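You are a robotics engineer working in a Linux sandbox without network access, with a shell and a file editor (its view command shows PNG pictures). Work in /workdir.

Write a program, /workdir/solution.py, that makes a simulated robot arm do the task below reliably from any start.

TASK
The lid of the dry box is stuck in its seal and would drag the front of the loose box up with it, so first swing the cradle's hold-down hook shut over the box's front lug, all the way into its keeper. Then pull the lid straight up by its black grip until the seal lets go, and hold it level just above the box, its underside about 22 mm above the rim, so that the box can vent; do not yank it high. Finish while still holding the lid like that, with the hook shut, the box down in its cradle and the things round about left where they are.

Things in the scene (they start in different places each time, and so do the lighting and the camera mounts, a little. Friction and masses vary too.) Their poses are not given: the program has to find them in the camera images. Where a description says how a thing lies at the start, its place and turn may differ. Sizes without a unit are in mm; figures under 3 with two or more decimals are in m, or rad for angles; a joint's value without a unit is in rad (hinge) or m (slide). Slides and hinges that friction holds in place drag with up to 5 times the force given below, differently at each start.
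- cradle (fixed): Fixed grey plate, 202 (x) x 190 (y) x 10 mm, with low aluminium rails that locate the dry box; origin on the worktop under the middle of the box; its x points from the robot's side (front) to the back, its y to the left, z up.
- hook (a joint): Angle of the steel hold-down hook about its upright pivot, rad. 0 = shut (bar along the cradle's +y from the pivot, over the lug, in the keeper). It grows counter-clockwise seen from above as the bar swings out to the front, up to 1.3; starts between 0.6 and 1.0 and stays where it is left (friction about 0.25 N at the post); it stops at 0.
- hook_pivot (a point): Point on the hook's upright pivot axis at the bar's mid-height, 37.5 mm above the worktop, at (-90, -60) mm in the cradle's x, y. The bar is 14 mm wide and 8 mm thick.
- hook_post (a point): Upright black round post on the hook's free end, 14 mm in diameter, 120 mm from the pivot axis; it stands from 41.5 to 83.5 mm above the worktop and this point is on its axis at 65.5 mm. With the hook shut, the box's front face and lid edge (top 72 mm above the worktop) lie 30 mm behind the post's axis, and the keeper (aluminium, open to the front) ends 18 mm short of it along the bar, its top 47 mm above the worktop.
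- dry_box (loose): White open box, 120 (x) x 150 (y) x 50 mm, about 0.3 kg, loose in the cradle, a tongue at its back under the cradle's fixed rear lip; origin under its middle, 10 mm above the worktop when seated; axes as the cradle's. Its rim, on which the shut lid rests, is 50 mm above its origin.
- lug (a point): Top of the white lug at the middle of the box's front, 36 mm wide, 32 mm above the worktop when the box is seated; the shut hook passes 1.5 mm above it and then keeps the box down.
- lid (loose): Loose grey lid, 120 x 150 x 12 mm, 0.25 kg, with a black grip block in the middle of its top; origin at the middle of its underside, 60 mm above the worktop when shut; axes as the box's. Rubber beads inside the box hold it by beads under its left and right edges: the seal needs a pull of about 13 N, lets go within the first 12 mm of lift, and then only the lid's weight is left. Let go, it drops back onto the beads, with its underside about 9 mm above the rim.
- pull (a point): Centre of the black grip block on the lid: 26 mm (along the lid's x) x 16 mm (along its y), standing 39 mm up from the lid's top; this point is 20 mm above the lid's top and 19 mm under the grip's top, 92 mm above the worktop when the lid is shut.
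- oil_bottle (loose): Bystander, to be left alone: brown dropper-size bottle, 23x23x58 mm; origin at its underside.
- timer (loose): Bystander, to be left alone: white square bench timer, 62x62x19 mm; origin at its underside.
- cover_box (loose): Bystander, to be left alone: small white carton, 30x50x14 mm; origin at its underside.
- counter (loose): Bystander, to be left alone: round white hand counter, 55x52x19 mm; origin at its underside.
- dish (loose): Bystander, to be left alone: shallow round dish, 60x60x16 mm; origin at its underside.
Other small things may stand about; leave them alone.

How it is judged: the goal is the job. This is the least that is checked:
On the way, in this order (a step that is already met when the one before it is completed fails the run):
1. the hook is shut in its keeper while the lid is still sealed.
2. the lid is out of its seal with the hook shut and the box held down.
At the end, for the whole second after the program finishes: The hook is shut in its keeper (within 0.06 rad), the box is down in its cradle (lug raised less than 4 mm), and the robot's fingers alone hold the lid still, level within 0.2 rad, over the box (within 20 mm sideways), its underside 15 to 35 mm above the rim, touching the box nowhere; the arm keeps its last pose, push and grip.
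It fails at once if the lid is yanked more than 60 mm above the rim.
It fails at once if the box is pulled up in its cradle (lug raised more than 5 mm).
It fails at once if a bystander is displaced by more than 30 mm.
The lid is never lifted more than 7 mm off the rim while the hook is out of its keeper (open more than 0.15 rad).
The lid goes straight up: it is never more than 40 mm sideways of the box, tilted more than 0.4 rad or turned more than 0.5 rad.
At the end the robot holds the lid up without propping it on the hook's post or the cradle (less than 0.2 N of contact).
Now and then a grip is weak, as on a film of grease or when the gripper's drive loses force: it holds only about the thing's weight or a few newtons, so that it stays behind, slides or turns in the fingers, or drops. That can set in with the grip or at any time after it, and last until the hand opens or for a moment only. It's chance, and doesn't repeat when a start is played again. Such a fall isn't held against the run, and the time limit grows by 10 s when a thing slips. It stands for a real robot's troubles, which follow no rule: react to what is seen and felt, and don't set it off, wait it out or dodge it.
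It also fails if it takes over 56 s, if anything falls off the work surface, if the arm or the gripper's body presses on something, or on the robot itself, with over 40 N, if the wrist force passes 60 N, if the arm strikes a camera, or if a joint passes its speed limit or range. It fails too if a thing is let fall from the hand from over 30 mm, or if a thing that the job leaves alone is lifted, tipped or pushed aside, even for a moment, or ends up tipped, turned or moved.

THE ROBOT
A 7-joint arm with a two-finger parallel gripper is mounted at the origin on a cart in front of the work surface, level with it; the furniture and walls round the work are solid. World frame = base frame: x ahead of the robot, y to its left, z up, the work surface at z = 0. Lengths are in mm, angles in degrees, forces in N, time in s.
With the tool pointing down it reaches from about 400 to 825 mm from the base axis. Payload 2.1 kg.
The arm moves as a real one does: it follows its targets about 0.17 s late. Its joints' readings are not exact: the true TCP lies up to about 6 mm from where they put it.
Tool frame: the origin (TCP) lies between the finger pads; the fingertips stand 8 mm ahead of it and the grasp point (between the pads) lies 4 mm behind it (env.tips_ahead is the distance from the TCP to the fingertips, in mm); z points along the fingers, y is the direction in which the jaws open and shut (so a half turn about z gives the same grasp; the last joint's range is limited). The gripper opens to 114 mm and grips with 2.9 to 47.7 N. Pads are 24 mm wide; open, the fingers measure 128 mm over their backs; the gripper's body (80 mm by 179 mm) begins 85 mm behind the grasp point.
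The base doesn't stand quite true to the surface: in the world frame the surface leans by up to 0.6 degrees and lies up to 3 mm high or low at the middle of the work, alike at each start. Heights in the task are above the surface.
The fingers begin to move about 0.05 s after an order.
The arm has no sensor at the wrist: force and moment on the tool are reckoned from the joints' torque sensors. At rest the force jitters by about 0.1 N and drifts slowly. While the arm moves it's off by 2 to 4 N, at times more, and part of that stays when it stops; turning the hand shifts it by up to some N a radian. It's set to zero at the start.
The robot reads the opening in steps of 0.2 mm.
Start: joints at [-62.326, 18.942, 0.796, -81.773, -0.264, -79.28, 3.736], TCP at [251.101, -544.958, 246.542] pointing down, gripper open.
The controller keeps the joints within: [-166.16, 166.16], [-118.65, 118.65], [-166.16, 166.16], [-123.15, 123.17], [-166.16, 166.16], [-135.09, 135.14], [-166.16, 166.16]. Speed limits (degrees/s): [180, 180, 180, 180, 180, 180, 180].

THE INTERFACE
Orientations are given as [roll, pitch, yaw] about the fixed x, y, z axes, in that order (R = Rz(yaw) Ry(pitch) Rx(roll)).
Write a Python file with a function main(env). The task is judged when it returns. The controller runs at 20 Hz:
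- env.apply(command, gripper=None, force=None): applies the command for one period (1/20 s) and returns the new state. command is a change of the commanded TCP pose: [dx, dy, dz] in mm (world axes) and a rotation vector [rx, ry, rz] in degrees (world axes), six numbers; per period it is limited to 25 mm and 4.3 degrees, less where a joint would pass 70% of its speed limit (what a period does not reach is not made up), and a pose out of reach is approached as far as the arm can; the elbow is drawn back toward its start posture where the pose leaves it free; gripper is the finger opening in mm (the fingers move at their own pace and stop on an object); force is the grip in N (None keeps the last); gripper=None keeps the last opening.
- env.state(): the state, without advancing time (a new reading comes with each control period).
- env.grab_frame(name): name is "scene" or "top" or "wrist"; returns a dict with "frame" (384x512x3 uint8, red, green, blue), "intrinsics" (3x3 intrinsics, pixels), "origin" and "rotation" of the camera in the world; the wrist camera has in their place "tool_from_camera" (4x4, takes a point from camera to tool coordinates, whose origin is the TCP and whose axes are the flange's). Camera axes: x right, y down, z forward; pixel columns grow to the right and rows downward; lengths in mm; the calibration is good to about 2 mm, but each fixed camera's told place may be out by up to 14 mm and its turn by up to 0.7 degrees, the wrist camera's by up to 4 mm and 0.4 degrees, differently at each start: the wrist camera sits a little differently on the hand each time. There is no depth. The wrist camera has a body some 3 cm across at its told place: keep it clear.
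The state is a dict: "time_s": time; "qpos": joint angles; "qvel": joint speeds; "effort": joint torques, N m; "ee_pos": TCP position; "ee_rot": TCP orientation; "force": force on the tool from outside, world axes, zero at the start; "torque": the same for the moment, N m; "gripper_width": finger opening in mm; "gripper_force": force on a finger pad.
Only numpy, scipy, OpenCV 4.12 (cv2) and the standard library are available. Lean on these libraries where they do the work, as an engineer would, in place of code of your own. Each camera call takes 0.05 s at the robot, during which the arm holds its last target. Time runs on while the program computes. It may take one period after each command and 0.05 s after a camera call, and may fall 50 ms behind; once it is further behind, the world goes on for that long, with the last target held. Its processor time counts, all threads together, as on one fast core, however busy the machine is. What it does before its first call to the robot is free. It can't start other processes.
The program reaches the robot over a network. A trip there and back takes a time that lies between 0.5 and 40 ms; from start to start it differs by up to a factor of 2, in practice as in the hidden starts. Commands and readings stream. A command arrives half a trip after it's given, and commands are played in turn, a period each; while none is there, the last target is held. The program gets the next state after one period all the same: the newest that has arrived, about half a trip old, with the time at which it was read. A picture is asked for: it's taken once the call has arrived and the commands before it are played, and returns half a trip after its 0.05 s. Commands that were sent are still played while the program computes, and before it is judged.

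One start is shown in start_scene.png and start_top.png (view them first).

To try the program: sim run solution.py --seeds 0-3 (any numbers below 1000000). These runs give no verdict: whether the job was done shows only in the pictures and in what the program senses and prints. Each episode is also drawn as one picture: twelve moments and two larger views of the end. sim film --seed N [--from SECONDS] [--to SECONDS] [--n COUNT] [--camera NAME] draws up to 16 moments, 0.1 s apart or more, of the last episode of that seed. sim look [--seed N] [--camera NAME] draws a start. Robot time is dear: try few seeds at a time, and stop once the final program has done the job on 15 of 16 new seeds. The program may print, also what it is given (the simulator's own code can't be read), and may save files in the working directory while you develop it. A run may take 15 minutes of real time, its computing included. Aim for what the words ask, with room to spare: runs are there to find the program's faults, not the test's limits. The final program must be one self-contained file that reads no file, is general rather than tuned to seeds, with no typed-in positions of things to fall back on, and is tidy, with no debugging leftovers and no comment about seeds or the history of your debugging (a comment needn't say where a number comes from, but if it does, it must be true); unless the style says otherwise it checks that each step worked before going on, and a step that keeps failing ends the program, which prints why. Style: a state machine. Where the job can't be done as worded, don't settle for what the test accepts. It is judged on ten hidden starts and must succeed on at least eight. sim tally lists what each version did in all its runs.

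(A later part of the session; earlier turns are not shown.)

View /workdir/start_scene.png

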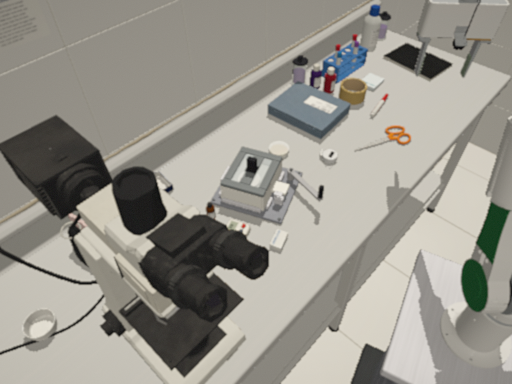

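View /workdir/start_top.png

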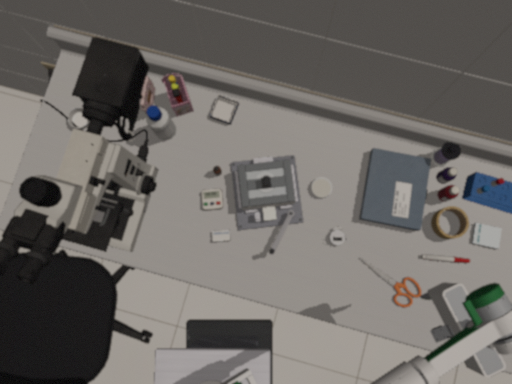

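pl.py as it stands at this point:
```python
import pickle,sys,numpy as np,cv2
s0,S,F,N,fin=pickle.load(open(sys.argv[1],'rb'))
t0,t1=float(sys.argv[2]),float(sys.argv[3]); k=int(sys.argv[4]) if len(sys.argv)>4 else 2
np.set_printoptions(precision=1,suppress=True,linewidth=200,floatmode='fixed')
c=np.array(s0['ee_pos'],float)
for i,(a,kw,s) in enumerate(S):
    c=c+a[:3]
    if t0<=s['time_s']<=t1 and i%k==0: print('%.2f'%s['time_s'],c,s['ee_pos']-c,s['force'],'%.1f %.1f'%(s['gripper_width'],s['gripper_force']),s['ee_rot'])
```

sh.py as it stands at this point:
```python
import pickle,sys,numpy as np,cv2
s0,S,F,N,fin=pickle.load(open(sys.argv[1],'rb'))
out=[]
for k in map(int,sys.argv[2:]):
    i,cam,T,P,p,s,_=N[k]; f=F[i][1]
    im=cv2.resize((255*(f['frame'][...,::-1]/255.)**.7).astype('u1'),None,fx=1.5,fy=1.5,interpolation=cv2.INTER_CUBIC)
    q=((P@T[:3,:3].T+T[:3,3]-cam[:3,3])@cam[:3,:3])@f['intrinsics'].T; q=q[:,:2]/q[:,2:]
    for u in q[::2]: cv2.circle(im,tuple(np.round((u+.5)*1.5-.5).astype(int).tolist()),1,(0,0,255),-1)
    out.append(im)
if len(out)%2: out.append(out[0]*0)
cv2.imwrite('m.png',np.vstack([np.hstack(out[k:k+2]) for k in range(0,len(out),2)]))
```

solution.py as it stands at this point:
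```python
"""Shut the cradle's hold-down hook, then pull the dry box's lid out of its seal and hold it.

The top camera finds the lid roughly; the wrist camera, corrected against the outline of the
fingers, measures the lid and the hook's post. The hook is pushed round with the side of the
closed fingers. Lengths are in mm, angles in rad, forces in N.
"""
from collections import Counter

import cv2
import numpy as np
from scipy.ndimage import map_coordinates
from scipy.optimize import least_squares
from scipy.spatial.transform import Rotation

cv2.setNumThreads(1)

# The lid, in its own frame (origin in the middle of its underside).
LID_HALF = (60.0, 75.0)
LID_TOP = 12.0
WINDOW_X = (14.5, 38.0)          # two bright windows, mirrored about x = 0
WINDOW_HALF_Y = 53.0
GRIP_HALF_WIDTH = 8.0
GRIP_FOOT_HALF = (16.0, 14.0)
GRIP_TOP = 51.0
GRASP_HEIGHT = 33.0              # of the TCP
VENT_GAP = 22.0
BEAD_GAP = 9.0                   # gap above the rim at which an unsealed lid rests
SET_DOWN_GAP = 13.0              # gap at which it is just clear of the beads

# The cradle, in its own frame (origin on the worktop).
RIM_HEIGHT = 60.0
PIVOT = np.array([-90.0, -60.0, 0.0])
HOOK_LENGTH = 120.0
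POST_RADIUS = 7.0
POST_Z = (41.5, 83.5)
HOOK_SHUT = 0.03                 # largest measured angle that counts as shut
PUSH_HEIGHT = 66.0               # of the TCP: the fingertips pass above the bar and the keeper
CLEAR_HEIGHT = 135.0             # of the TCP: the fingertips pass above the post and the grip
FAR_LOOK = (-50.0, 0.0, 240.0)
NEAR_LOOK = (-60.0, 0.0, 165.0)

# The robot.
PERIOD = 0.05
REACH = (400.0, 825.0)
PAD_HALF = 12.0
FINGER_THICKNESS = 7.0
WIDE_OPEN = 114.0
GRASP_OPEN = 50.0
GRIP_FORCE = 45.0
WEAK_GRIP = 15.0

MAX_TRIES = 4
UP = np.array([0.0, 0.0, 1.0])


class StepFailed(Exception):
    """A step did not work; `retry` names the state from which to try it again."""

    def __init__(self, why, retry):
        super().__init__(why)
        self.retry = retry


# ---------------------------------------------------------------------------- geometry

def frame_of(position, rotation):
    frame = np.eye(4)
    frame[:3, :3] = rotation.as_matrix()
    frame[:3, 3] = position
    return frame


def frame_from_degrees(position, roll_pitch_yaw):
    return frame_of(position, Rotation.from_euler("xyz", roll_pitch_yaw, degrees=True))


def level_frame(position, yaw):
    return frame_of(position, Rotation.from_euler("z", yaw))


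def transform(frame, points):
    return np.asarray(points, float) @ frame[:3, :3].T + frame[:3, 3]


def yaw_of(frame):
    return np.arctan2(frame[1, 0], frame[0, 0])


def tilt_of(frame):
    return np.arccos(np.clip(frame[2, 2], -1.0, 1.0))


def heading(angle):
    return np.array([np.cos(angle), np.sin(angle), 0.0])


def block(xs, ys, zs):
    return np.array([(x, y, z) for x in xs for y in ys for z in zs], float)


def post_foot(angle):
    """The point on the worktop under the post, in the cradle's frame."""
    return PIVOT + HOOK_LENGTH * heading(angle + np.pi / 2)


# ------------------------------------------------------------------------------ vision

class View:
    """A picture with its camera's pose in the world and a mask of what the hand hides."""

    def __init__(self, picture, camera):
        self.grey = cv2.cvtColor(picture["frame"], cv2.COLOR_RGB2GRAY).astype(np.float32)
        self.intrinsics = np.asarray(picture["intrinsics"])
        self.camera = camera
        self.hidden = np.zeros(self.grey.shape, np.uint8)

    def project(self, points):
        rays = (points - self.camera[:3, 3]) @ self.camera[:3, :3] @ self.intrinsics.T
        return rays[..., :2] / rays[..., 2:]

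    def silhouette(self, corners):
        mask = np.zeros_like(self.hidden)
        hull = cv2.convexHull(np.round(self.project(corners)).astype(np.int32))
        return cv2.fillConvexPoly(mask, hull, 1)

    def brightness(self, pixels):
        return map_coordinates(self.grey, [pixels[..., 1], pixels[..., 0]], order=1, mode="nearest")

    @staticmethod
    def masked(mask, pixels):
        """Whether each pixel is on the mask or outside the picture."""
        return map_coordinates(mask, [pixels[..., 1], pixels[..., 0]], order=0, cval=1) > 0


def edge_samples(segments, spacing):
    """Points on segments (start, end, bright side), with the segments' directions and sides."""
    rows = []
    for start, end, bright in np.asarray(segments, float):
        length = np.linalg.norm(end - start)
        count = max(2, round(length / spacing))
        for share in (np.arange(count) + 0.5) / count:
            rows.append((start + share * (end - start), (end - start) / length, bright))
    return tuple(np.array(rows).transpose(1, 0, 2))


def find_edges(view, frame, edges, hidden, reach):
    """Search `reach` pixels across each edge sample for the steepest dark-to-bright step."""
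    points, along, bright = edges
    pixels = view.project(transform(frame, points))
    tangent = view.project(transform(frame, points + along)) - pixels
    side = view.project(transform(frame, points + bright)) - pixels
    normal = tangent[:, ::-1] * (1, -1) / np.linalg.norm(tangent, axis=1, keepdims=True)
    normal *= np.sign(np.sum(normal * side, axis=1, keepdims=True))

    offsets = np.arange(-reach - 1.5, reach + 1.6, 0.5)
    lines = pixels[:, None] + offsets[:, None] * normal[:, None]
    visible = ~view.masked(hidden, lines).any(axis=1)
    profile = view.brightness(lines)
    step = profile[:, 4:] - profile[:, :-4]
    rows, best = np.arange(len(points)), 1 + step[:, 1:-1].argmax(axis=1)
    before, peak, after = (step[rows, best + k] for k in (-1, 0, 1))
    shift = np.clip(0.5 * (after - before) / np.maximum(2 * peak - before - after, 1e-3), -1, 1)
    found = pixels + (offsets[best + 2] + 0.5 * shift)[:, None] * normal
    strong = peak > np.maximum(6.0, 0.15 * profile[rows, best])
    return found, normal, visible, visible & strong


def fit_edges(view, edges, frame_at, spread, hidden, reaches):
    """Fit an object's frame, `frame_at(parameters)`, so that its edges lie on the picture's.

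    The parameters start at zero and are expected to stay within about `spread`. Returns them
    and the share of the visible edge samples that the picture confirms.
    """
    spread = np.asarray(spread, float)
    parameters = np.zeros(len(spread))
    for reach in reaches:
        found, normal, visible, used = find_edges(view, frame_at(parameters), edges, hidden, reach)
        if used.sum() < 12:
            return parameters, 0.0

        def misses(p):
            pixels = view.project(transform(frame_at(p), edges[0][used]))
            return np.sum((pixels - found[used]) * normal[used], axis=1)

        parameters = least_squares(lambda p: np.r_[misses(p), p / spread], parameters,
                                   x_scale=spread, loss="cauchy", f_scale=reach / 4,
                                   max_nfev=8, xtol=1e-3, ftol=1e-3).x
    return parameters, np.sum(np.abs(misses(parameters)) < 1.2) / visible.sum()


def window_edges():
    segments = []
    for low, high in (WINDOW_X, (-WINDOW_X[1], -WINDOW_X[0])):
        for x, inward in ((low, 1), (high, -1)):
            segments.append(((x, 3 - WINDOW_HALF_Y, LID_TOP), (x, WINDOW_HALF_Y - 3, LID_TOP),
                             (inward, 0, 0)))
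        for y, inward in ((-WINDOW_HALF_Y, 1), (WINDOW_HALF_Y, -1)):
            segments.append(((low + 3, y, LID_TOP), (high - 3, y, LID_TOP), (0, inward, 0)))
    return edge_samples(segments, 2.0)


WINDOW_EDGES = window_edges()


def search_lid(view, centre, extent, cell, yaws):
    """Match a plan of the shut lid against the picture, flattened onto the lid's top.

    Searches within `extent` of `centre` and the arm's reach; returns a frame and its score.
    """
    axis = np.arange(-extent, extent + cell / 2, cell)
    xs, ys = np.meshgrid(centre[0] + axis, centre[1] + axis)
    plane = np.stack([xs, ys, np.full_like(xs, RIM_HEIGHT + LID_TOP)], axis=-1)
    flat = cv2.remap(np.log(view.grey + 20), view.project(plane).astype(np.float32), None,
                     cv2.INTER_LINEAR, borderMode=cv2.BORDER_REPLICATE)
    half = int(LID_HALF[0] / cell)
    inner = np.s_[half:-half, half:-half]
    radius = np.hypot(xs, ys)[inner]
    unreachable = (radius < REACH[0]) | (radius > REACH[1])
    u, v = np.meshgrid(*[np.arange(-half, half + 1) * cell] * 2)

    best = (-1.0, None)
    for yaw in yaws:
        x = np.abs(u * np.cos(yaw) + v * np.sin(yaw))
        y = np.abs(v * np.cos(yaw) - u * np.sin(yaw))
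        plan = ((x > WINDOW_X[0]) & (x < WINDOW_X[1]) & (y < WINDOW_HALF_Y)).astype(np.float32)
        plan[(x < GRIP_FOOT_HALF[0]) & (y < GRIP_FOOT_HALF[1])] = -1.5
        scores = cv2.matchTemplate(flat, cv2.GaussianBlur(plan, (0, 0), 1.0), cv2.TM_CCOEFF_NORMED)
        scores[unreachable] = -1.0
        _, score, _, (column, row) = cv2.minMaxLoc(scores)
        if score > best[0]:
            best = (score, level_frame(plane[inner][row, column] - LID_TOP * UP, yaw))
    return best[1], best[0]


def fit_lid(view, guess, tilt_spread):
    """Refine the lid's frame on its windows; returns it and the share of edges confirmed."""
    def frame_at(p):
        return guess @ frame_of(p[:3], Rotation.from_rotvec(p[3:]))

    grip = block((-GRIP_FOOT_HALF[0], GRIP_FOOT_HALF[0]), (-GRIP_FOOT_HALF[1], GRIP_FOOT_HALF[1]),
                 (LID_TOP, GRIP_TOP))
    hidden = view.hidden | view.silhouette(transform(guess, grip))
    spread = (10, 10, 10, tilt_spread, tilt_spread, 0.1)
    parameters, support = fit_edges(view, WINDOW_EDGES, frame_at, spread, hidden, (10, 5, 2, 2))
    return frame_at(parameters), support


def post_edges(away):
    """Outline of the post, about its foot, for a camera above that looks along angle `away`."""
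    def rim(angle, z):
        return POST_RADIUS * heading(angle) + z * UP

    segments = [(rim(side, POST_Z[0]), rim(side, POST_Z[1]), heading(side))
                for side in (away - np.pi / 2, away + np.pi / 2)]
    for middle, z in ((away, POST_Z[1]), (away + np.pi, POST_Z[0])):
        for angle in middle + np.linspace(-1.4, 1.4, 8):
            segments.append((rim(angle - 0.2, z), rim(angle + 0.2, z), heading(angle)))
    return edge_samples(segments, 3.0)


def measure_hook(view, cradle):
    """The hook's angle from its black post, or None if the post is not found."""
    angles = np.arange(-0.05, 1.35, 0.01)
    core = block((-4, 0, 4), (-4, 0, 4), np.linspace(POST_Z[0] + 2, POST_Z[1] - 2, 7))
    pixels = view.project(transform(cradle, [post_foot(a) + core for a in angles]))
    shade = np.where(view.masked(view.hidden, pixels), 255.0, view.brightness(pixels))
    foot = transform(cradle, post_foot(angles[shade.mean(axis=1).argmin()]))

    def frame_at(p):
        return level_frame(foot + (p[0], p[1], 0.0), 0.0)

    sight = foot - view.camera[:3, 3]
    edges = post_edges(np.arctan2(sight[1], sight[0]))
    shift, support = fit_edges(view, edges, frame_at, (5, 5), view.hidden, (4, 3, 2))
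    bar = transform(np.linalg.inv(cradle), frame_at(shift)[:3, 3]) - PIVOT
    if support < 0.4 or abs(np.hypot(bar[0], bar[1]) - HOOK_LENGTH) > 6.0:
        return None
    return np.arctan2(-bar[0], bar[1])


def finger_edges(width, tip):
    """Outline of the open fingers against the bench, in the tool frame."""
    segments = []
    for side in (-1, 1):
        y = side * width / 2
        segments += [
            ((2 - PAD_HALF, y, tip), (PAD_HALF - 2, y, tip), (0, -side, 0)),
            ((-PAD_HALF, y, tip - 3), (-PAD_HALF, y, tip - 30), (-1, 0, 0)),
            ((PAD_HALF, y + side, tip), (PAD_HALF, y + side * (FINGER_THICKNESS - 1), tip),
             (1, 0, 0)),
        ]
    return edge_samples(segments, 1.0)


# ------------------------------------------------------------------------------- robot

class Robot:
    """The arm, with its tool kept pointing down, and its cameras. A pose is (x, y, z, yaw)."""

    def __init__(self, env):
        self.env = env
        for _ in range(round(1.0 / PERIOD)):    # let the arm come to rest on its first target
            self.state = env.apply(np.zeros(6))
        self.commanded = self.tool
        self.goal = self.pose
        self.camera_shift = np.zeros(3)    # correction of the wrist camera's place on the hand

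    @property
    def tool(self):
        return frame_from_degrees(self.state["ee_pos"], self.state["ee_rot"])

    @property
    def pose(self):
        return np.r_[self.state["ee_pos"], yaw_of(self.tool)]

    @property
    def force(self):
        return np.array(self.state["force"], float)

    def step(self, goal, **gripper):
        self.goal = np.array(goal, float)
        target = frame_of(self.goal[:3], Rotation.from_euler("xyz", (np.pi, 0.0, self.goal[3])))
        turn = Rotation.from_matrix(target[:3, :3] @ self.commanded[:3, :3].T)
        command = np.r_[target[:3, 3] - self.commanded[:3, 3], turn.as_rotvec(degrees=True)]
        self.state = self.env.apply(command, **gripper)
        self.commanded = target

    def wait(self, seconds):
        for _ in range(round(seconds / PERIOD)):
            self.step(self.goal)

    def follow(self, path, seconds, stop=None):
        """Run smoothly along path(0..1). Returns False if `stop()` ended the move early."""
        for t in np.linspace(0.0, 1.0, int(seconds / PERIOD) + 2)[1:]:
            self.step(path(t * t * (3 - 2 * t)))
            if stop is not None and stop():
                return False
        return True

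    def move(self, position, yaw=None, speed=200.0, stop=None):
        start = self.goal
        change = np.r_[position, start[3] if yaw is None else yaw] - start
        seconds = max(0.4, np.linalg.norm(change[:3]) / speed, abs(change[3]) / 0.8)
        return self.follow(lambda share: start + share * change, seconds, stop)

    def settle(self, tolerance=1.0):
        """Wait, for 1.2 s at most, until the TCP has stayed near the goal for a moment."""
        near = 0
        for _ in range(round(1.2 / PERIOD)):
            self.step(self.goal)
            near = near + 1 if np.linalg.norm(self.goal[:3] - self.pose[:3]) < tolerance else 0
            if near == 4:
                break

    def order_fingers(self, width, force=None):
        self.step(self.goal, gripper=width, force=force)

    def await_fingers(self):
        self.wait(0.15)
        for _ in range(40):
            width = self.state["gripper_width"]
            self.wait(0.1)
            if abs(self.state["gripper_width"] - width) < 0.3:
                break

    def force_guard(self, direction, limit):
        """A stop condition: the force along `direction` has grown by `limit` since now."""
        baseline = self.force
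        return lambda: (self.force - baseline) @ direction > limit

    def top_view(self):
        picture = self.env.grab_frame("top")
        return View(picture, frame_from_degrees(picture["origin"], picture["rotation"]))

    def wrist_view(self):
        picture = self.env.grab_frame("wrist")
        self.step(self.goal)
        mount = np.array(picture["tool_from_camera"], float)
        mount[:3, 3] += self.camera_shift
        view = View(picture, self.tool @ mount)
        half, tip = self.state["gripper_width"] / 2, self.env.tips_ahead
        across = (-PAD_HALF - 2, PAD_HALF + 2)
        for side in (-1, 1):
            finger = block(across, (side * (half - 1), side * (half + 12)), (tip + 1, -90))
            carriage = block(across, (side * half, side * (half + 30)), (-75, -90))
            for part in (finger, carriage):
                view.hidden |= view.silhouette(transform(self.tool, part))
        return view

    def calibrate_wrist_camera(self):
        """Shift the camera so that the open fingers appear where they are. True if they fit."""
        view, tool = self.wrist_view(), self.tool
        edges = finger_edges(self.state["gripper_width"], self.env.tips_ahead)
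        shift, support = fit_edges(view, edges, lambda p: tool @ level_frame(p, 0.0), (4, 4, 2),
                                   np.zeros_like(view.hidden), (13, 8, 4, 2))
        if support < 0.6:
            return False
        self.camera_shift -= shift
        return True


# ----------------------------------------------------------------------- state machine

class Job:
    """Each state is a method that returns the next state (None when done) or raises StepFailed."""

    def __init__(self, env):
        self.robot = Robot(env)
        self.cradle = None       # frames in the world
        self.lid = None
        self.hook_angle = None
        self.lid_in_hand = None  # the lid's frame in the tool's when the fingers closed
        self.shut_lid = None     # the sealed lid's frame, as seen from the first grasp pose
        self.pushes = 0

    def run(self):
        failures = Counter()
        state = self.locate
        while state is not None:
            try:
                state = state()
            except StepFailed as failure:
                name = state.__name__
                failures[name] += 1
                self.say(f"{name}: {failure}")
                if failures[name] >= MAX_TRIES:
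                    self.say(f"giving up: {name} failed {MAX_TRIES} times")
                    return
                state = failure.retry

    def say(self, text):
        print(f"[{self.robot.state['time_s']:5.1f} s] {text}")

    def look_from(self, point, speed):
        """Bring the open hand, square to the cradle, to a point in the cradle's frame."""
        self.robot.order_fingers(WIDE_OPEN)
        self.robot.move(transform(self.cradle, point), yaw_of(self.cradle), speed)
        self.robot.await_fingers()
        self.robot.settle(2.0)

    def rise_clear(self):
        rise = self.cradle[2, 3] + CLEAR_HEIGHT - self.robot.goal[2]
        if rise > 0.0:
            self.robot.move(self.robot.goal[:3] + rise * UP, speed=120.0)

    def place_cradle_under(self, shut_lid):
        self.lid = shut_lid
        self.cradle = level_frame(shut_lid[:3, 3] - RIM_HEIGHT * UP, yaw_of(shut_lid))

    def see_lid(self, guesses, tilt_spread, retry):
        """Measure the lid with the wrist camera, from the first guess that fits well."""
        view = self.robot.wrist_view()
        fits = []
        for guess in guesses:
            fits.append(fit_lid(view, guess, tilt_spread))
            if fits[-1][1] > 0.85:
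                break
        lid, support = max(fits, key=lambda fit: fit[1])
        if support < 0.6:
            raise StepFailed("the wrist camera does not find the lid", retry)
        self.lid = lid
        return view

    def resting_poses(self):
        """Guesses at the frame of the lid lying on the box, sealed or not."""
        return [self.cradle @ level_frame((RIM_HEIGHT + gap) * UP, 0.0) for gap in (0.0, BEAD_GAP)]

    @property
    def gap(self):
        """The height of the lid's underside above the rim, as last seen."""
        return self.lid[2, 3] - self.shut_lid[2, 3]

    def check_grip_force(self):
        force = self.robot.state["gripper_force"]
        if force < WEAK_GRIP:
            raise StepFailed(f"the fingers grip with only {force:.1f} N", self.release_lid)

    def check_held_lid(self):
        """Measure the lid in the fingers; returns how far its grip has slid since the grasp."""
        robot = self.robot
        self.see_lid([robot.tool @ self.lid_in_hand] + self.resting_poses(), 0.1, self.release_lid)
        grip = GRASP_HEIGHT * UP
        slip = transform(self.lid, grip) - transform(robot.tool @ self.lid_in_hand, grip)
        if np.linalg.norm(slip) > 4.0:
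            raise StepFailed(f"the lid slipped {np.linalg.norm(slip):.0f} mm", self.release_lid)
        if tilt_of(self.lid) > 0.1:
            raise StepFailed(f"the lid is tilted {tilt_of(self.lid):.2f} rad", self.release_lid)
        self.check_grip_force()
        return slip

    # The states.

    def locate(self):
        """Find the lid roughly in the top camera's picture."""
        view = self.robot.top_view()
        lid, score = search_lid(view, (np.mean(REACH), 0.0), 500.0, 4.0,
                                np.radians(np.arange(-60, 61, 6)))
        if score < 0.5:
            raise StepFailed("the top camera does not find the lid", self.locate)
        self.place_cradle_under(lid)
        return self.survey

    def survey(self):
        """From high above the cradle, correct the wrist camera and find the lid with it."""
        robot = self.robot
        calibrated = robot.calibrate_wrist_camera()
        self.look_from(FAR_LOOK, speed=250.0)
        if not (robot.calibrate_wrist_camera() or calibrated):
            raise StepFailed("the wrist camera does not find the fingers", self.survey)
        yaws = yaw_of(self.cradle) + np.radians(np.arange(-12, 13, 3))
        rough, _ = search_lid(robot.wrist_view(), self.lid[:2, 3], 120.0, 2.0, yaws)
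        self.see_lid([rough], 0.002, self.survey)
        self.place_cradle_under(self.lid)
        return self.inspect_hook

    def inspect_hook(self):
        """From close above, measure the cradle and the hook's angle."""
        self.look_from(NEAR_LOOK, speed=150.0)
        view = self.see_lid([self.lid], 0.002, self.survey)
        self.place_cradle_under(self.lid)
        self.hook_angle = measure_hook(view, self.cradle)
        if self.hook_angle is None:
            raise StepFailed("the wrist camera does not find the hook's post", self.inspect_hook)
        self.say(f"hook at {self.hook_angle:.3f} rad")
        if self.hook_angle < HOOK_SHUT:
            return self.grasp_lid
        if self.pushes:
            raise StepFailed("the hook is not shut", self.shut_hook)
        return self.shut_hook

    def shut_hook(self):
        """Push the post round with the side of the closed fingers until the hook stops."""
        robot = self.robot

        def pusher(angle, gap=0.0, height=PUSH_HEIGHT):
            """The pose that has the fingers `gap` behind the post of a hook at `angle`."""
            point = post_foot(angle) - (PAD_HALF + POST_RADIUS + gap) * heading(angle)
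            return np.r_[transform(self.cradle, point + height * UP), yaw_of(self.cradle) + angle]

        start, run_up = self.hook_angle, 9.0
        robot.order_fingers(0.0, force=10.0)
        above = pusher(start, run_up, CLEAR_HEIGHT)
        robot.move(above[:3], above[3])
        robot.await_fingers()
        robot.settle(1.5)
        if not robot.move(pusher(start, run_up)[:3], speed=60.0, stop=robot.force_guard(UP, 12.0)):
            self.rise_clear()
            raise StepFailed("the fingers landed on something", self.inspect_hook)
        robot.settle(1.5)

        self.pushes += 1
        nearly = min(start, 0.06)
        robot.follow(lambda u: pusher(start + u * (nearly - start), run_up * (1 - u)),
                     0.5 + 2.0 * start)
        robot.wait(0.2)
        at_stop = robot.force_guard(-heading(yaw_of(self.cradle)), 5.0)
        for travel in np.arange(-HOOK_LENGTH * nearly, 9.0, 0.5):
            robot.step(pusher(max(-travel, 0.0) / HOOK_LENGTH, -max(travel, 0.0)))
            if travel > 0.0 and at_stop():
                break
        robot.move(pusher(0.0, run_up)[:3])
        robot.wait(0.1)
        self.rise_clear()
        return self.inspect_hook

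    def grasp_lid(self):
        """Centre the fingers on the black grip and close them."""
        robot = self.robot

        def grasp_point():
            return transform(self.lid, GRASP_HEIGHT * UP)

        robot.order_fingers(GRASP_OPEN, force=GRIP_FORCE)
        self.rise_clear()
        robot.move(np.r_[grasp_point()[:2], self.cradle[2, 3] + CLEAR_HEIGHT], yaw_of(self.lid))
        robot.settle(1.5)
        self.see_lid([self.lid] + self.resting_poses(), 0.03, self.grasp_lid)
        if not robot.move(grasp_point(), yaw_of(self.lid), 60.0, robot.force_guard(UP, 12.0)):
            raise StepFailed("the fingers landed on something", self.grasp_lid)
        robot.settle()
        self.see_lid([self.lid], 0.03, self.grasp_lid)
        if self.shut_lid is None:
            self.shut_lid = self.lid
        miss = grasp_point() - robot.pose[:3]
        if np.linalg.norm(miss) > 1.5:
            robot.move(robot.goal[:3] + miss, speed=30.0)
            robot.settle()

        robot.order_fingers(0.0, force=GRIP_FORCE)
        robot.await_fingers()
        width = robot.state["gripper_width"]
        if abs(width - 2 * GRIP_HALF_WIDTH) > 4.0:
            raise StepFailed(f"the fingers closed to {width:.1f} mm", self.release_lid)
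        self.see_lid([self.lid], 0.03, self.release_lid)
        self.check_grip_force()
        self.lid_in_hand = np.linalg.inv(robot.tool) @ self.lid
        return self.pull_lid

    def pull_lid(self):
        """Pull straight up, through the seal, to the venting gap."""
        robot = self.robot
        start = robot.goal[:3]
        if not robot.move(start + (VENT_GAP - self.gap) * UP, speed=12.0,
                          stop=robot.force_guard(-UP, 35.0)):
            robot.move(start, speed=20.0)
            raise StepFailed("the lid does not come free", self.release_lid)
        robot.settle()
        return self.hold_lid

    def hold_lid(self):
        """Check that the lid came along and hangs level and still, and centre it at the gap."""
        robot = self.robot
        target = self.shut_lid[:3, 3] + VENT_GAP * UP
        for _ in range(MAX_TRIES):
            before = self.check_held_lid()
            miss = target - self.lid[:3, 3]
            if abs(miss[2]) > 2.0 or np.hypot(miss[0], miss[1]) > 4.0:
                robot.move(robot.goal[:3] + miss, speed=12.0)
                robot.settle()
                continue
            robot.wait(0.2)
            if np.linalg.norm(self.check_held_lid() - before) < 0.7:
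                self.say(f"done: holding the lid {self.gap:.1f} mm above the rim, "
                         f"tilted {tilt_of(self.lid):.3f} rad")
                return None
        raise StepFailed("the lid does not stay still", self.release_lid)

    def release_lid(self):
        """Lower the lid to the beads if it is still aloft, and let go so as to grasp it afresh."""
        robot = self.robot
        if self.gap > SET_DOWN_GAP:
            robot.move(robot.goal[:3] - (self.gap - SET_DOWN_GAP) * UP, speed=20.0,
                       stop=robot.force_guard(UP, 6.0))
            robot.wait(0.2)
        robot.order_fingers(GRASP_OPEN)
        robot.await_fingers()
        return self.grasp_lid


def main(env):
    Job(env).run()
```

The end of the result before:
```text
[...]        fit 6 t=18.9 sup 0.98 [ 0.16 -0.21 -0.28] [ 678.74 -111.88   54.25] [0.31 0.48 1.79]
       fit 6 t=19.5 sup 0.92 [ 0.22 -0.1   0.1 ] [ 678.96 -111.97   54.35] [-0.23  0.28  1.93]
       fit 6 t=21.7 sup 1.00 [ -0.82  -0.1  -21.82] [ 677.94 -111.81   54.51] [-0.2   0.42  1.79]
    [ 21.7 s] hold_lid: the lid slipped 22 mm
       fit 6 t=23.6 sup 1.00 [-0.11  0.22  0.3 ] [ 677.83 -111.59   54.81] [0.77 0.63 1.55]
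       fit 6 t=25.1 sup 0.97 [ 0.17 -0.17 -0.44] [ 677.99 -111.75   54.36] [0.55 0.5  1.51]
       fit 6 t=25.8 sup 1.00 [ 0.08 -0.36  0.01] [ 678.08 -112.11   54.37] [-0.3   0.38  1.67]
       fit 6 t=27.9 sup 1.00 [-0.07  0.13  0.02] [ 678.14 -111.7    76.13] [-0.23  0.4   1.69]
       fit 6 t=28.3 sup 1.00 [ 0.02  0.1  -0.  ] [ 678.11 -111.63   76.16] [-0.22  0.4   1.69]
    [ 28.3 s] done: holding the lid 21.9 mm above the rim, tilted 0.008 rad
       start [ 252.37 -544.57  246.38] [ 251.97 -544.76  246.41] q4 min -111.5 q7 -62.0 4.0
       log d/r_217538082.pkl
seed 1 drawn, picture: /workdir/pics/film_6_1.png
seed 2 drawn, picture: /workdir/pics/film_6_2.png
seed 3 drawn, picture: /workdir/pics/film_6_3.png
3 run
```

```bash
cd /workdir; echo s1; python3 pl.py d/r_217503575.pkl 12.3 15.2 2; echo s2; python3 pl.py d/r_217567925.pkl 18.3 21 3;  python3 pl.py d/r_217567925.pkl 24.5 27 3; python3 pl.py d/r_217567925.pkl 31 33.8 3; echo s3; python3 pl.py d/r_217538082.pkl 19.3 21.8 3; python3 - <<'E'
import pickle,glob,numpy as np
np.set_printoptions(precision=1,suppress=True)
s0,S,*_=pickle.load(open('d/r_217567925.pkl','rb'))
for a,k,s in S[130:260:8]: print(np.hypot(*s['ee_pos'][:2]).round(),s['ee_pos'][2].round(),s['qpos'])
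E
```

```bash
cd /workdir; python3 sh.py d/r_217503575.pkl 4 6 9 11
```

View /workdir/m.png

```text
s1
12.35 [ 527.5 -118.3   59.7] [-3.0 -1.4  0.1] [ 0.3  6.9 -0.8] 0.4 0.5 [179.9   0.0  17.6]
12.45 [ 528.4 -117.9   59.7] [-3.0 -1.3  0.1] [-0.2  7.5 -0.1] 0.4 0.5 [179.9   0.0  16.9]
12.55 [ 529.3 -117.4   59.7] [-3.0 -1.3  0.1] [-0.0  8.0  0.5] 0.4 0.5 [180.0   0.0  16.5]
12.65 [ 530.2 -117.0   59.7] [-3.0 -1.5  0.2] [-0.5  9.2  1.1] 0.4 0.5 [180.0  -0.0  16.2]
12.75 [ 531.1 -116.6   59.7] [-2.9 -1.8  0.3] [-1.2  8.6  0.9] 0.4 0.5 [179.9  -0.0  16.0]
12.85 [ 532.1 -116.2   59.7] [-2.9 -1.7  0.3] [0.1 8.7 0.3] 0.4 0.5 [179.9  -0.0  15.5]
12.95 [ 533.0 -116.0   59.7] [-2.9 -1.5  0.3] [0.1 8.2 0.2] 0.4 0.5 [179.9  -0.0  15.1]
13.05 [ 534.0 -115.7   59.7] [-2.9 -1.3  0.3] [0.2 7.5 0.5] 0.4 0.5 [179.9  -0.0  14.8]
13.15 [ 535.0 -115.5   59.7] [-2.8 -1.2  0.3] [0.1 6.9 0.3] 0.4 0.6 [179.9  -0.0  14.7]
13.25 [ 535.9 -115.2   59.7] [-2.9 -1.0  0.3] [0.0 7.4 0.6] 0.4 0.8 [179.9   0.0  14.4]
13.35 [ 536.9 -115.0   59.7] [-3.8 -1.3  0.3] [-1.1  7.5  2.1] 0.4 1.4 [179.8   0.2  14.6]
13.45 [ 537.9 -114.7   59.7] [-4.7 -1.7  0.2] [-2.6  7.4  3.2] 0.4 2.0 [179.8   0.3  14.7]
13.55 [ 538.8 -114.5   59.7] [-5.6 -2.0  0.1] [-4.0  8.3  4.6] 0.4 2.7 [179.9   0.4  14.7]
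13.65 [ 539.8 -114.2   59.7] [-6.4 -2.5 -0.0] [-4.0  8.2  4.0] 0.4 2.6 [-179.9    0.3   14.8]
13.75 [ 539.7 -114.2   59.7] [-6.3 -2.4 -0.0] [-5.6  8.5  4.8] 0.4 3.3 [-179.9    0.4   14.7]
13.85 [ 535.8 -115.2   59.7] [-2.4 -1.4 -0.0] [-5.9  8.8  4.9] 0.4 3.5 [-179.9    0.5   14.7]
13.95 [ 530.3 -116.7   59.7] [ 3.1  0.1 -0.0] [-5.6  9.3  5.4] 0.4 3.2 [-179.8    0.5   14.7]
14.05 [ 525.3 -118.0   59.7] [ 8.1  1.3 -0.1] [-1.2  7.9  2.7] 0.4 1.6 [-180.0    0.1   14.9]
14.15 [ 523.1 -118.6   59.7] [ 9.8  2.6 -0.1] [2.1 7.1 0.2] 0.4 0.4 [179.8  -0.4  14.8]
14.25 [ 523.1 -118.6   59.7] [ 5.8  2.5 -0.2] [2.8 8.1 0.7] 0.4 0.0 [179.9  -0.4  14.9]
14.35 [ 523.1 -118.6   64.8] [ 1.3  2.2 -5.2] [2.3 7.9 0.1] 0.4 0.0 [-179.9   -0.1   14.9]
14.45 [ 523.1 -118.6   77.6] [ -0.1   1.4 -15.7] [ 1.4  8.6 -1.5] 0.4 0.0 [-180.0   -0.0   14.9]
14.55 [ 523.1 -118.6   94.2] [ -2.0   0.9 -25.5] [ 2.2  8.7 -1.7] 0.4 0.0 [-180.0    0.0   14.8]
14.65 [ 523.1 -118.6  110.8] [ -3.8   0.6 -28.6] [ 1.9  8.2 -0.8] 0.4 0.0 [-179.9    0.3   14.8]
14.75 [ 523.1 -118.6  123.6] [ -1.1  -0.0 -25.4] [ 2.0  7.9 -1.4] 0.4 0.0 [179.9  -0.1  14.8]
14.85 [ 523.1 -118.6  128.7] [ -0.6  -0.3 -15.9] [ 2.0  9.2 -0.5] 0.4 0.0 [179.9  -0.2  14.7]
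14.95 [ 524.5 -119.4  129.3] [-2.2  0.1 -6.5] [ 1.7  8.2 -0.2] 2.0 0.0 [179.9  -0.2  14.7]
15.05 [ 534.2 -125.4  133.4] [-12.2   5.4  -6.2] [ 1.4  8.2 -1.3] 13.1 0.0 [179.9   0.0  14.6]
15.15 [ 549.9 -134.9  140.0] [-23.6  12.6  -7.6] [ 0.6  7.7 -0.5] 26.1 0.0 [180.0   0.1  14.7]
s2
18.44 [ 627.7 -141.2   88.0] [-1.3 -0.4 -0.1] [0.1 1.6 1.5] 18.8 0.0 [179.9   0.0 -14.9]
18.59 [ 627.7 -141.2   88.0] [-1.3 -0.3 -0.2] [0.1 2.3 1.7] 15.7 45.0 [179.9   0.0 -14.9]
18.82 [ 627.7 -141.2   88.2] [-1.3 -0.3 -0.3] [0.2 2.2 2.3] 15.9 33.1 [179.9   0.0 -14.9]
18.98 [ 627.7 -141.2   89.1] [-1.3 -0.3 -1.2] [0.1 2.5 2.5] 15.9 33.1 [179.9   0.1 -14.9]
19.12 [ 627.7 -141.2   90.6] [-1.3 -0.3 -2.8] [0.2 2.2 2.3] 15.9 33.1 [179.9   0.1 -14.9]
19.27 [ 627.7 -141.2   92.6] [-1.5 -0.5 -4.4] [ 1.3  1.6 -2.5] 15.9 33.1 [180.0   0.1 -15.0]
19.43 [ 627.7 -141.2   95.0] [-3.0 -0.1 -5.3] [ 1.4  1.3 -3.7] 15.9 33.1 [179.9   0.3 -15.0]
19.57 [ 627.7 -141.2   97.6] [-3.9  0.1 -5.5] [-0.3  1.9 -4.1] 15.9 33.1 [179.9   0.3 -15.0]
19.73 [ 627.7 -141.2  100.2] [-3.5  0.0 -4.4] [-0.1  0.8 -3.9] 15.9 33.1 [179.9   0.3 -15.0]
19.88 [ 627.7 -141.2  102.8] [-3.0 -0.0 -3.5] [-0.1  1.5 -4.3] 15.9 33.1 [179.9   0.3 -15.0]
20.02 [ 627.7 -141.2  105.1] [-2.6 -0.2 -3.0] [ 0.2  1.7 -4.7] 15.9 33.1 [179.9   0.2 -14.9]
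20.18 [ 627.7 -141.2  107.2] [-1.9 -0.3 -2.5] [-0.8  1.1 -5.0] 15.9 33.1 [179.9   0.1 -14.9]
20.32 [ 627.7 -141.2  108.7] [-1.6 -0.4 -1.9] [-0.5  1.2 -4.6] 15.7 33.1 [179.9   0.0 -14.9]
20.48 [ 627.7 -141.2  109.6] [-1.4 -0.4 -1.1] [ 0.2  1.0 -4.5] 15.7 33.1 [179.9   0.0 -14.9]
20.62 [ 627.7 -141.2  109.8] [-1.3 -0.5 -0.3] [-0.2  0.9 -4.9] 15.7 33.1 [179.9   0.0 -14.9]
20.77 [ 627.7 -141.2  109.8] [-1.3 -0.5  0.1] [-0.1  1.1 -4.7] 15.7 33.1 [179.9  -0.0 -14.9]
24.62 [ 627.2 -141.3   88.2] [-1.3 -0.3  0.2] [0.4 1.3 2.6] 15.7 45.0 [179.9  -0.0 -14.9]
24.86 [ 627.2 -141.3   88.4] [-1.2 -0.3  0.0] [0.2 0.9 2.5] 15.7 45.0 [179.9  -0.0 -14.9]
25.01 [ 627.2 -141.3   89.3] [-1.3 -0.3 -0.9] [0.3 0.9 2.6] 15.7 45.0 [179.9  -0.0 -14.9]
25.16 [ 627.2 -141.3   90.8] [-1.3 -0.3 -2.4] [0.9 1.0 2.4] 15.9 36.9 [179.9  -0.0 -14.9]
25.31 [ 627.2 -141.3   92.8] [-1.9 -0.1 -4.4] [2.0 1.0 0.4] 15.9 36.5 [179.9   0.1 -14.6]
25.46 [ 627.2 -141.3   95.2] [-3.5  0.2 -6.5] [ 0.7  1.2 -2.9] 15.9 36.5 [179.9   0.4 -14.8]
25.61 [ 627.2 -141.3   97.7] [-4.2 -0.0 -6.5] [-0.3  1.3 -3.4] 15.9 36.5 [179.9   0.5 -14.9]
25.76 [ 627.2 -141.3  100.4] [-3.7 -0.2 -4.7] [ 0.3  1.4 -4.2] 15.9 36.5 [179.9   0.4 -14.9]
25.91 [ 627.2 -141.3  103.0] [-3.1 -0.3 -3.6] [ 0.7  1.1 -4.4] 15.9 36.5 [179.9   0.3 -14.9]
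26.06 [ 627.2 -141.3  105.3] [-2.2 -0.5 -3.0] [ 0.7  1.8 -4.1] 15.9 36.5 [179.9   0.1 -14.9]
26.21 [ 627.2 -141.3  107.3] [-1.7 -0.6 -2.4] [ 0.3  0.5 -3.7] 15.7 36.5 [179.9   0.1 -14.9]
26.36 [ 627.2 -141.3  108.9] [-1.5 -0.6 -1.8] [-0.6  0.6 -4.8] 15.7 36.5 [179.9   0.0 -14.9]
26.51 [ 627.2 -141.3  109.8] [-1.4 -0.7 -1.1] [-0.5  0.2 -5.1] 15.7 36.5 [179.9   0.0 -14.9]
26.66 [ 627.2 -141.3  110.0] [-1.4 -0.7 -0.3] [-1.1 -1.0 -4.9] 15.7 36.5 [179.9  -0.0 -14.9]
26.81 [ 627.2 -141.3  110.0] [-1.4 -0.6  0.1] [-1.3 -1.3 -4.4] 15.7 36.5 [179.9  -0.0 -14.9]
26.96 [ 627.2 -141.3  110.0] [-1.4 -0.6  0.1] [-1.3 -1.3 -4.5] 15.7 36.5 [179.9  -0.0 -14.9]
31.08 [ 624.3 -140.8   87.8] [-1.3 -0.3  0.2] [0.4 1.5 1.0] 15.7 45.0 [179.9  -0.0 -15.0]
31.31 [ 624.3 -140.8   87.9] [-1.3 -0.3  0.1] [0.3 1.8 1.2] 15.7 45.0 [179.9  -0.0 -15.0]
31.46 [ 624.3 -140.8   88.5] [-1.3 -0.3 -0.5] [0.2 1.7 1.0] 15.7 45.0 [179.9  -0.0 -15.0]
31.61 [ 624.3 -140.8   89.9] [-1.3 -0.3 -1.8] [0.4 1.6 0.8] 15.7 45.0 [179.9  -0.0 -15.0]
31.76 [ 624.3 -140.8   91.7] [-1.6 -0.3 -3.7] [1.4 1.6 0.5] 15.7 45.0 [179.9   0.1 -14.8]
31.91 [ 624.3 -140.8   94.0] [-2.6  0.1 -5.7] [ 1.3  2.0 -1.1] 15.7 45.0 [179.9   0.3 -14.9]
32.06 [ 624.3 -140.8   96.5] [-4.0  0.4 -7.5] [ 1.3  1.7 -7.7] 15.7 45.0 [179.9   0.5 -14.9]
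32.21 [ 624.3 -140.8   99.1] [-4.1  0.7 -8.9] [  2.7   0.5 -18.1] 15.7 45.0 [180.0   0.5 -15.0]
32.36 [ 624.3 -140.8  101.7] [-4.5  0.7 -5.6] [ 0.5  1.6 -8.0] 15.7 45.0 [179.9   0.6 -15.0]
32.51 [ 624.3 -140.8  104.2] [ 1.5 -0.9  0.5] [ 1.5  0.1 -2.7] 15.7 45.0 [180.0  -0.5 -15.1]
32.66 [ 624.3 -140.8  106.3] [-1.3 -0.4 -0.5] [ 0.4  0.8 -3.0] 15.7 45.0 [179.9  -0.0 -15.1]
32.81 [ 624.3 -140.8  108.0] [-2.1 -0.3 -1.3] [ 0.4  1.1 -3.1] 15.7 45.0 [179.9   0.1 -15.1]
32.96 [ 624.3 -140.8  109.1] [-0.8 -0.5 -1.1] [-0.4  1.5 -2.8] 15.7 45.0 [179.9  -0.1 -15.0]
33.11 [ 624.3 -140.8  109.5] [-0.2 -0.7 -0.4] [-0.2  1.4 -2.3] 15.7 45.0 [179.9  -0.2 -15.0]
33.26 [ 624.3 -140.8  109.5] [-0.9 -0.8  0.0] [-0.7  1.0 -2.6] 15.7 45.0 [179.9  -0.1 -15.1]
33.48 [ 624.3 -140.8  109.5] [-1.2 -0.6  0.1] [-0.5  1.2 -3.1] 15.7 45.0 [179.9  -0.0 -15.0]
33.63 [ 624.3 -140.8  109.5] [-1.2 -0.5  0.1] [-0.8  1.2 -2.6] 15.7 45.0 [179.9  -0.0 -15.0]
s3
19.37 [ 679.2 -111.8   87.5] [-1.2 -0.5 -0.0] [-1.9 -0.4  0.5] 15.7 45.0 [179.9   0.0   1.8]
19.59 [ 679.2 -111.8   87.7] [-1.1 -0.5 -0.3] [-1.4 -0.7  0.2] 15.9 17.4 [179.9   0.0   1.8]
19.74 [ 679.2 -111.8   88.6] [-1.1 -0.5 -1.2] [-1.6 -0.6  0.8] 15.9 17.4 [179.9   0.0   1.8]
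19.89 [ 679.2 -111.8   90.1] [-1.2 -0.5 -2.7] [-0.8 -0.8  0.6] 15.9 17.4 [179.9   0.0   1.8]
20.04 [ 679.2 -111.8   92.2] [-2.1 -0.4 -4.7] [-1.3 -0.5 -1.3] 15.9 17.4 [180.0   0.2   1.8]
20.19 [ 679.2 -111.8   94.5] [-3.5 -0.5 -5.8] [-1.8 -1.2 -2.0] 15.9 17.4 [180.0   0.4   1.8]
20.34 [ 679.2 -111.8   97.1] [-3.5 -0.4 -5.3] [-3.9 -0.6 -3.0] 15.9 17.4 [180.0   0.3   1.8]
20.49 [ 679.2 -111.8   99.8] [-2.3 -0.4 -4.0] [-2.1 -0.5 -4.4] 15.9 17.4 [180.0   0.1   1.8]
20.64 [ 679.2 -111.8  102.4] [-1.7 -0.4 -3.3] [-2.0 -0.5 -3.6] 15.9 17.4 [179.9   0.0   1.8]
20.79 [ 679.2 -111.8  104.8] [-1.4 -0.3 -2.9] [-2.3 -1.0 -3.9] 15.9 17.4 [180.0   0.0   1.8]
20.94 [ 679.2 -111.8  106.8] [-1.3 -0.3 -2.4] [-1.5 -0.2 -3.5] 15.9 17.4 [180.0  -0.0   1.8]
21.09 [ 679.2 -111.8  108.3] [-1.3 -0.2 -1.9] [-2.2 -0.9 -3.7] 15.9 17.4 [180.0  -0.0   1.8]
21.24 [ 679.2 -111.8  109.2] [-1.3 -0.2 -1.2] [-2.5 -0.6 -2.8] 15.9 17.4 [180.0  -0.0   1.8]
21.39 [ 679.2 -111.8  109.4] [-1.3 -0.2 -0.3] [-1.7 -1.2 -2.8] 15.9 17.4 [180.0  -0.0   1.8]
21.54 [ 679.2 -111.8  109.4] [-1.3 -0.2  0.0] [-1.8 -1.0 -3.1] 15.9 17.4 [180.0  -0.0   1.8]
21.77 [ 679.2 -111.8  109.4] [-1.2 -0.1  0.2] [-1.8 -0.7 -1.4] 16.7 0.0 [180.0  -0.0   1.8]
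457.0 132.0 [ -13.6    6.9    6.3 -112.3   -0.9  -61.4  -35.8]
441.0 129.0 [ -12.1    5.2    4.8 -114.6   -0.5  -60.3  -42.1]
443.0 128.0 [ -10.8    5.3    3.4 -114.7   -0.4  -59.7  -42.3]
442.0 100.0 [  -9.5    7.5    2.1 -116.3   -0.4  -56.   -42.3]
442.0 69.0 [  -8.4   10.2    0.9 -118.1   -0.2  -51.7  -42.4]
442.0 61.0 [  -7.6   11.    -0.1 -118.4   -0.   -50.5  -42.7]
441.0 60.0 [  -6.5   11.4   -0.9 -118.2    0.2  -50.7  -41.1]
450.0 60.0 [  -4.2   12.5   -1.9 -116.7    0.4  -51.2  -32.6]
469.0 60.0 [  -1.5   14.7   -2.7 -113.9    0.8  -51.9  -20.3]
493.0 60.0 [   0.9   17.5   -3.8 -110.2    1.4  -52.8   -7.6]
516.0 60.0 [   2.2   20.    -4.8 -106.8    2.1  -53.8    2.3]
530.0 60.0 [   2.4   21.2   -5.2 -105.     2.3  -54.     7.3]
532.0 61.0 [   2.1   21.3   -5.1 -104.7    2.2  -54.     8.2]
536.0 61.0 [   2.    21.7   -4.9 -104.1    2.2  -54.2   10. ]
540.0 61.0 [   1.7   22.1   -4.7 -103.6    2.1  -54.4   11.2]
542.0 61.0 [   1.3   22.4   -4.3 -103.1    2.   -54.9   11.3]
541.0 61.0 [   1.3   22.    -4.1 -103.7    1.8  -54.2   11.5]
```

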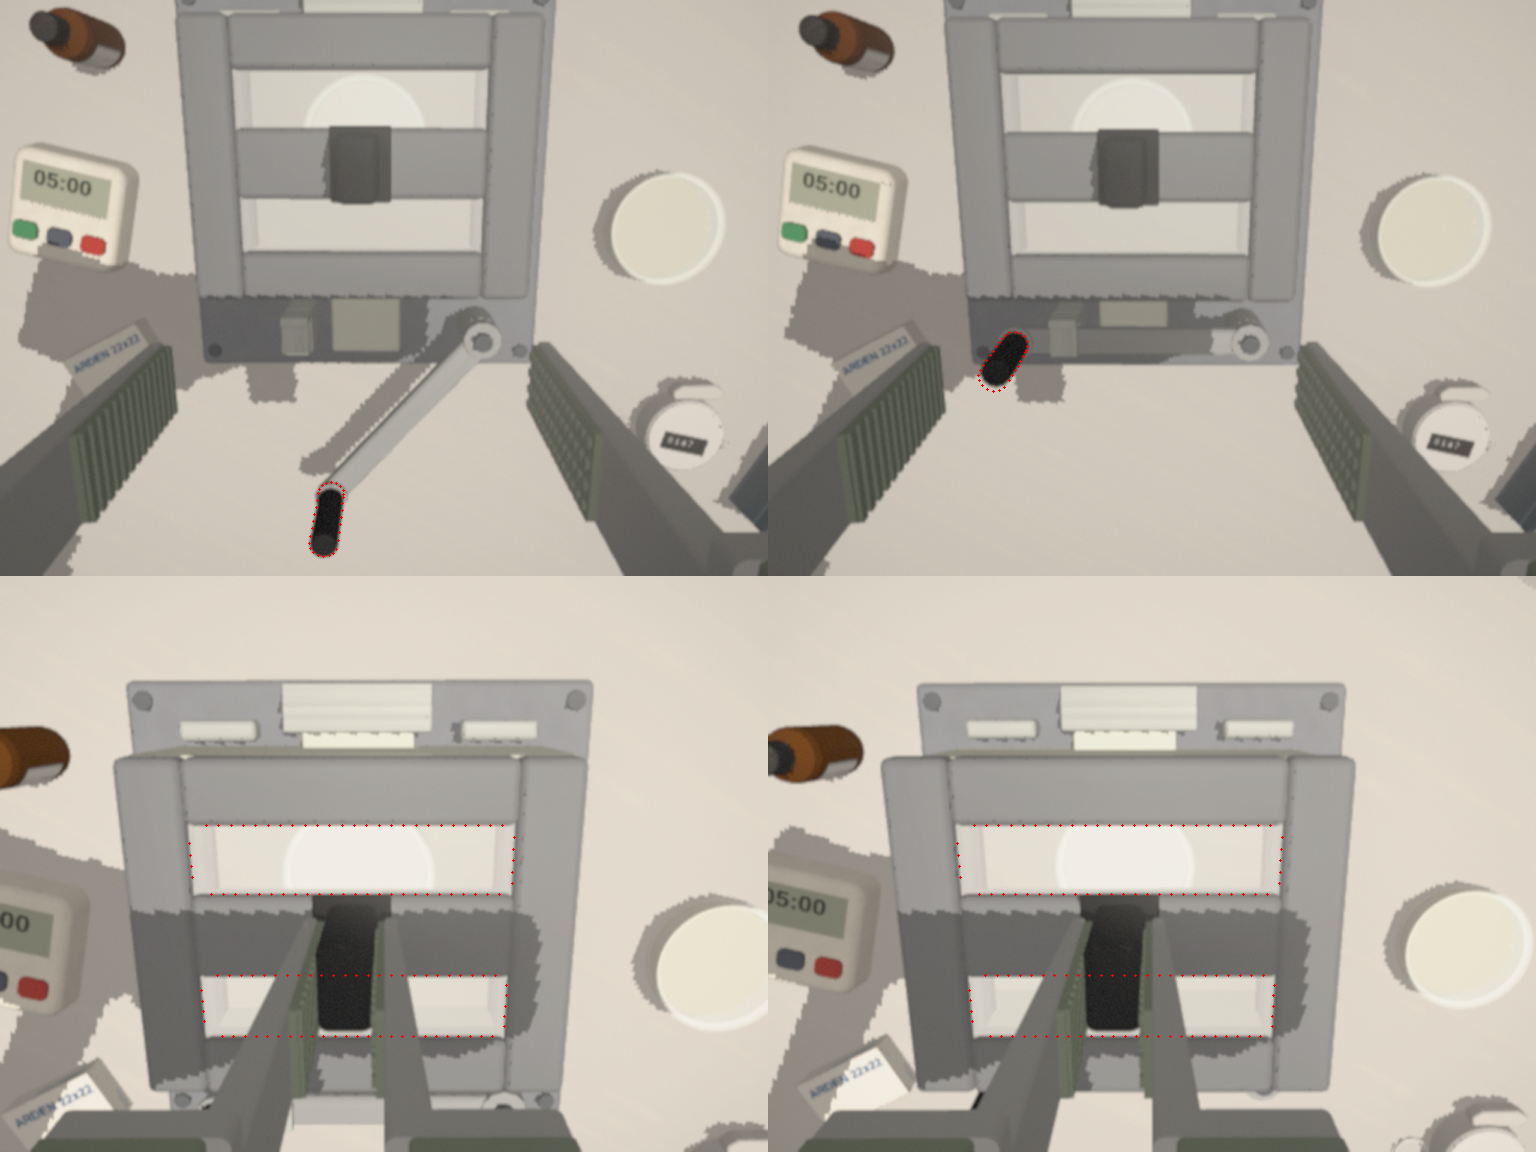

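```bash
cd /workdir; python3 - <<'E'
s=open('solution.py').read()
def rep(a,b):
    global s
    assert s.count(a)==1,a
    s=s.replace(a,b)
def between(a,b,new):
    global s
    i=s.index(a); j=s.index(b,i); s=s[:i]+new+s[j:]
rep("PAD_HALF = 12.0\n","PAD_HALF = 12.0\nPAD_RECESS = 1.3                 # a pad's outline in the picture lies this far behind its face\n")
between("        y = side * width / 2\n","    return edge_samples(segments, 1.0)","""        pad, back = side * (width / 2 + PAD_RECESS), side * (width / 2 + FINGER_THICKNESS)
        segments += [
            ((2 - PAD_HALF, pad, tip), (PAD_HALF - 2, pad, tip), (0, -side, 0)),
            ((-PAD_HALF, pad, tip - 3), (-PAD_HALF, pad, tip - 30), (-1, 0, 0)),
            ((PAD_HALF, pad, tip), (PAD_HALF, back, tip), (1, 0, 0)),
        ]
""")
rep("WEAK_GRIP = 15.0\n","WEAK_GRIP = 0.85 * GRIP_FORCE    # below this the drive is not giving what was ordered\n")
rep("MAX_TRIES = 4","MAX_TRIES = 5")
rep("NEAR_LOOK = (-60.0, 0.0, 165.0)","NEAR_LOOK = (-75.0, 0.0, 170.0)")
rep("REACH = (400.0, 825.0)\n","REACH = (400.0, 825.0)\nLEAN_WITHIN = 445.0              # nearer to the base the hand leans out, to spare the elbow\nLEAN_PER_MM = 0.003\nMAX_STEP = (24.0, np.radians(4.0))\n")
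rep("""        for _ in range(round(1.0 / PERIOD)):    # let the arm come to rest on its first target
            self.state = env.apply(np.zeros(6))
""","        self.state = env.state()\n")
between("    def step(self","    def wait(",'''    def step(self, goal, **gripper):
        """Command one period toward `goal`, within the controller's limits for a period."""
        self.goal = np.array(goal, float)
        x, y, _, yaw = self.goal
        lean = LEAN_PER_MM * max(0.0, LEAN_WITHIN - np.hypot(x, y))
        attitude = (Rotation.from_rotvec(lean * heading(np.arctan2(y, x) + np.pi / 2))
                    * Rotation.from_euler("xyz", (np.pi, 0.0, yaw)))
        commanded = Rotation.from_matrix(self.commanded[:3, :3])
        shift = self.goal[:3] - self.commanded[:3, 3]
        turn = (attitude * commanded.inv()).as_rotvec()
        excess = max(1.0, np.linalg.norm(shift) / MAX_STEP[0], np.linalg.norm(turn) / MAX_STEP[1])
        shift, turn = shift / excess, turn / excess
        self.state = self.env.apply(np.r_[shift, np.degrees(turn)], **gripper)
        self.commanded = frame_of(self.commanded[:3, 3] + shift,
                                  Rotation.from_rotvec(turn) * commanded)

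''')
between("    def settle(","    def order_fingers",'''    def settle(self):
        """Wait, for 1.2 s at most, until the TCP rests near the goal."""
        trail = []
        for _ in range(round(1.2 / PERIOD)):
            self.step(self.goal)
            trail.append(self.pose[:3])
            if (len(trail) > 4 and np.ptp(trail[-4:], axis=0).max() < 0.3
                    and np.linalg.norm(self.goal[:3] - trail[-1]) < 2.5):
                break

''')
s=s.replace("settle(1.5)","settle()").replace("settle(2.0)","settle()")
rep("if np.linalg.norm(miss) > 1.5:","if abs(miss @ self.lid[:3, 1]) > 1.0 or np.linalg.norm(miss) > 2.5:")
rep("            before = self.check_held_lid()\n            miss = target - self.lid[:3, 3]\n","            self.check_held_lid()\n            before = self.lid[:3, 3]\n            miss = target - before\n")
rep("""            robot.wait(0.2)
            if np.linalg.norm(self.check_held_lid() - before) < 0.7:""","""            robot.wait(0.2)
            self.check_held_lid()
            if np.linalg.norm(self.lid[:3, 3] - before) < 0.7:""")
rep("Measure the lid in the fingers; returns how far its grip has slid since the grasp.","Measure the lid, and check that it is level and still where it was in the fingers.")
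rep("        self.check_grip_force()\n        return slip\n","        self.check_grip_force()\n")
rep('''    """The arm, with its tool kept pointing down, and its cameras. A pose is (x, y, z, yaw)."""''','''    """The arm, with its tool pointing down, and its cameras. A pose is (x, y, z, yaw)."""''')
open('solution.py','w').write(s)
E
cat > a5.py <<'E'
import pickle,glob,numpy as np
import solution as so
from solution import *
np.set_printoptions(precision=3,suppress=True,linewidth=200)
V=[]
for fn in sorted(glob.glob('d/r_*')):
    s0,S,F,N,fin=pickle.load(open(fn,'rb'))
    for k,n in enumerate(N):
        if len(n[4])==2:
            l=N[k-1][2]; V.append((View(F[n[0]][1],n[1]),level_frame(l[:3,3]-60*UP,yaw_of(l))))
fe=so.fit_edges; sup=[]
def f2(*a):
    p,s=fe(*a); sup.append(s); return p,s
so.fit_edges=f2
for z in [(41.5,83.5),(44,83.5),(46,83.5),(44,81.5),(46,81.5),(48,81.5),(46,80),(48,80)]:
    so.POST_Z=z; sup.clear(); a=[measure_hook(v,c) for v,c in V]; print(z,np.array(a,float),np.mean(sup).round(3),min(sup).round(2))
E
python3 a5.py
```

```text
(41.5, 83.5) [0.657 0.001 0.858 0.022 0.869 0.003 0.875 0.003] 0.75 0.72
(44, 83.5) [0.658 0.002 0.859 0.007 0.87  0.004 0.877 0.01 ] 0.843 0.78
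(46, 83.5) [0.658 0.003 0.86  0.008 0.87  0.002 0.877 0.004] 0.984 0.96
(44, 81.5) [0.666 0.01  0.867 0.014 0.877 0.009 0.884 0.011] 0.984 0.96
(46, 81.5) [0.663 0.008 0.864 0.011 0.872 0.007 0.881 0.009] 0.975 0.93
(48, 81.5) [0.659 0.006 0.857 0.009 0.866 0.007 0.878 0.008] 0.87 0.78
(46, 80) [0.663 0.011 0.863 0.015 0.872 0.013 0.881 0.014] 0.868 0.78
(48, 80) [0.656 0.012 0.857 0.016 0.866 0.014 0.875 0.014] 0.803 0.76
```

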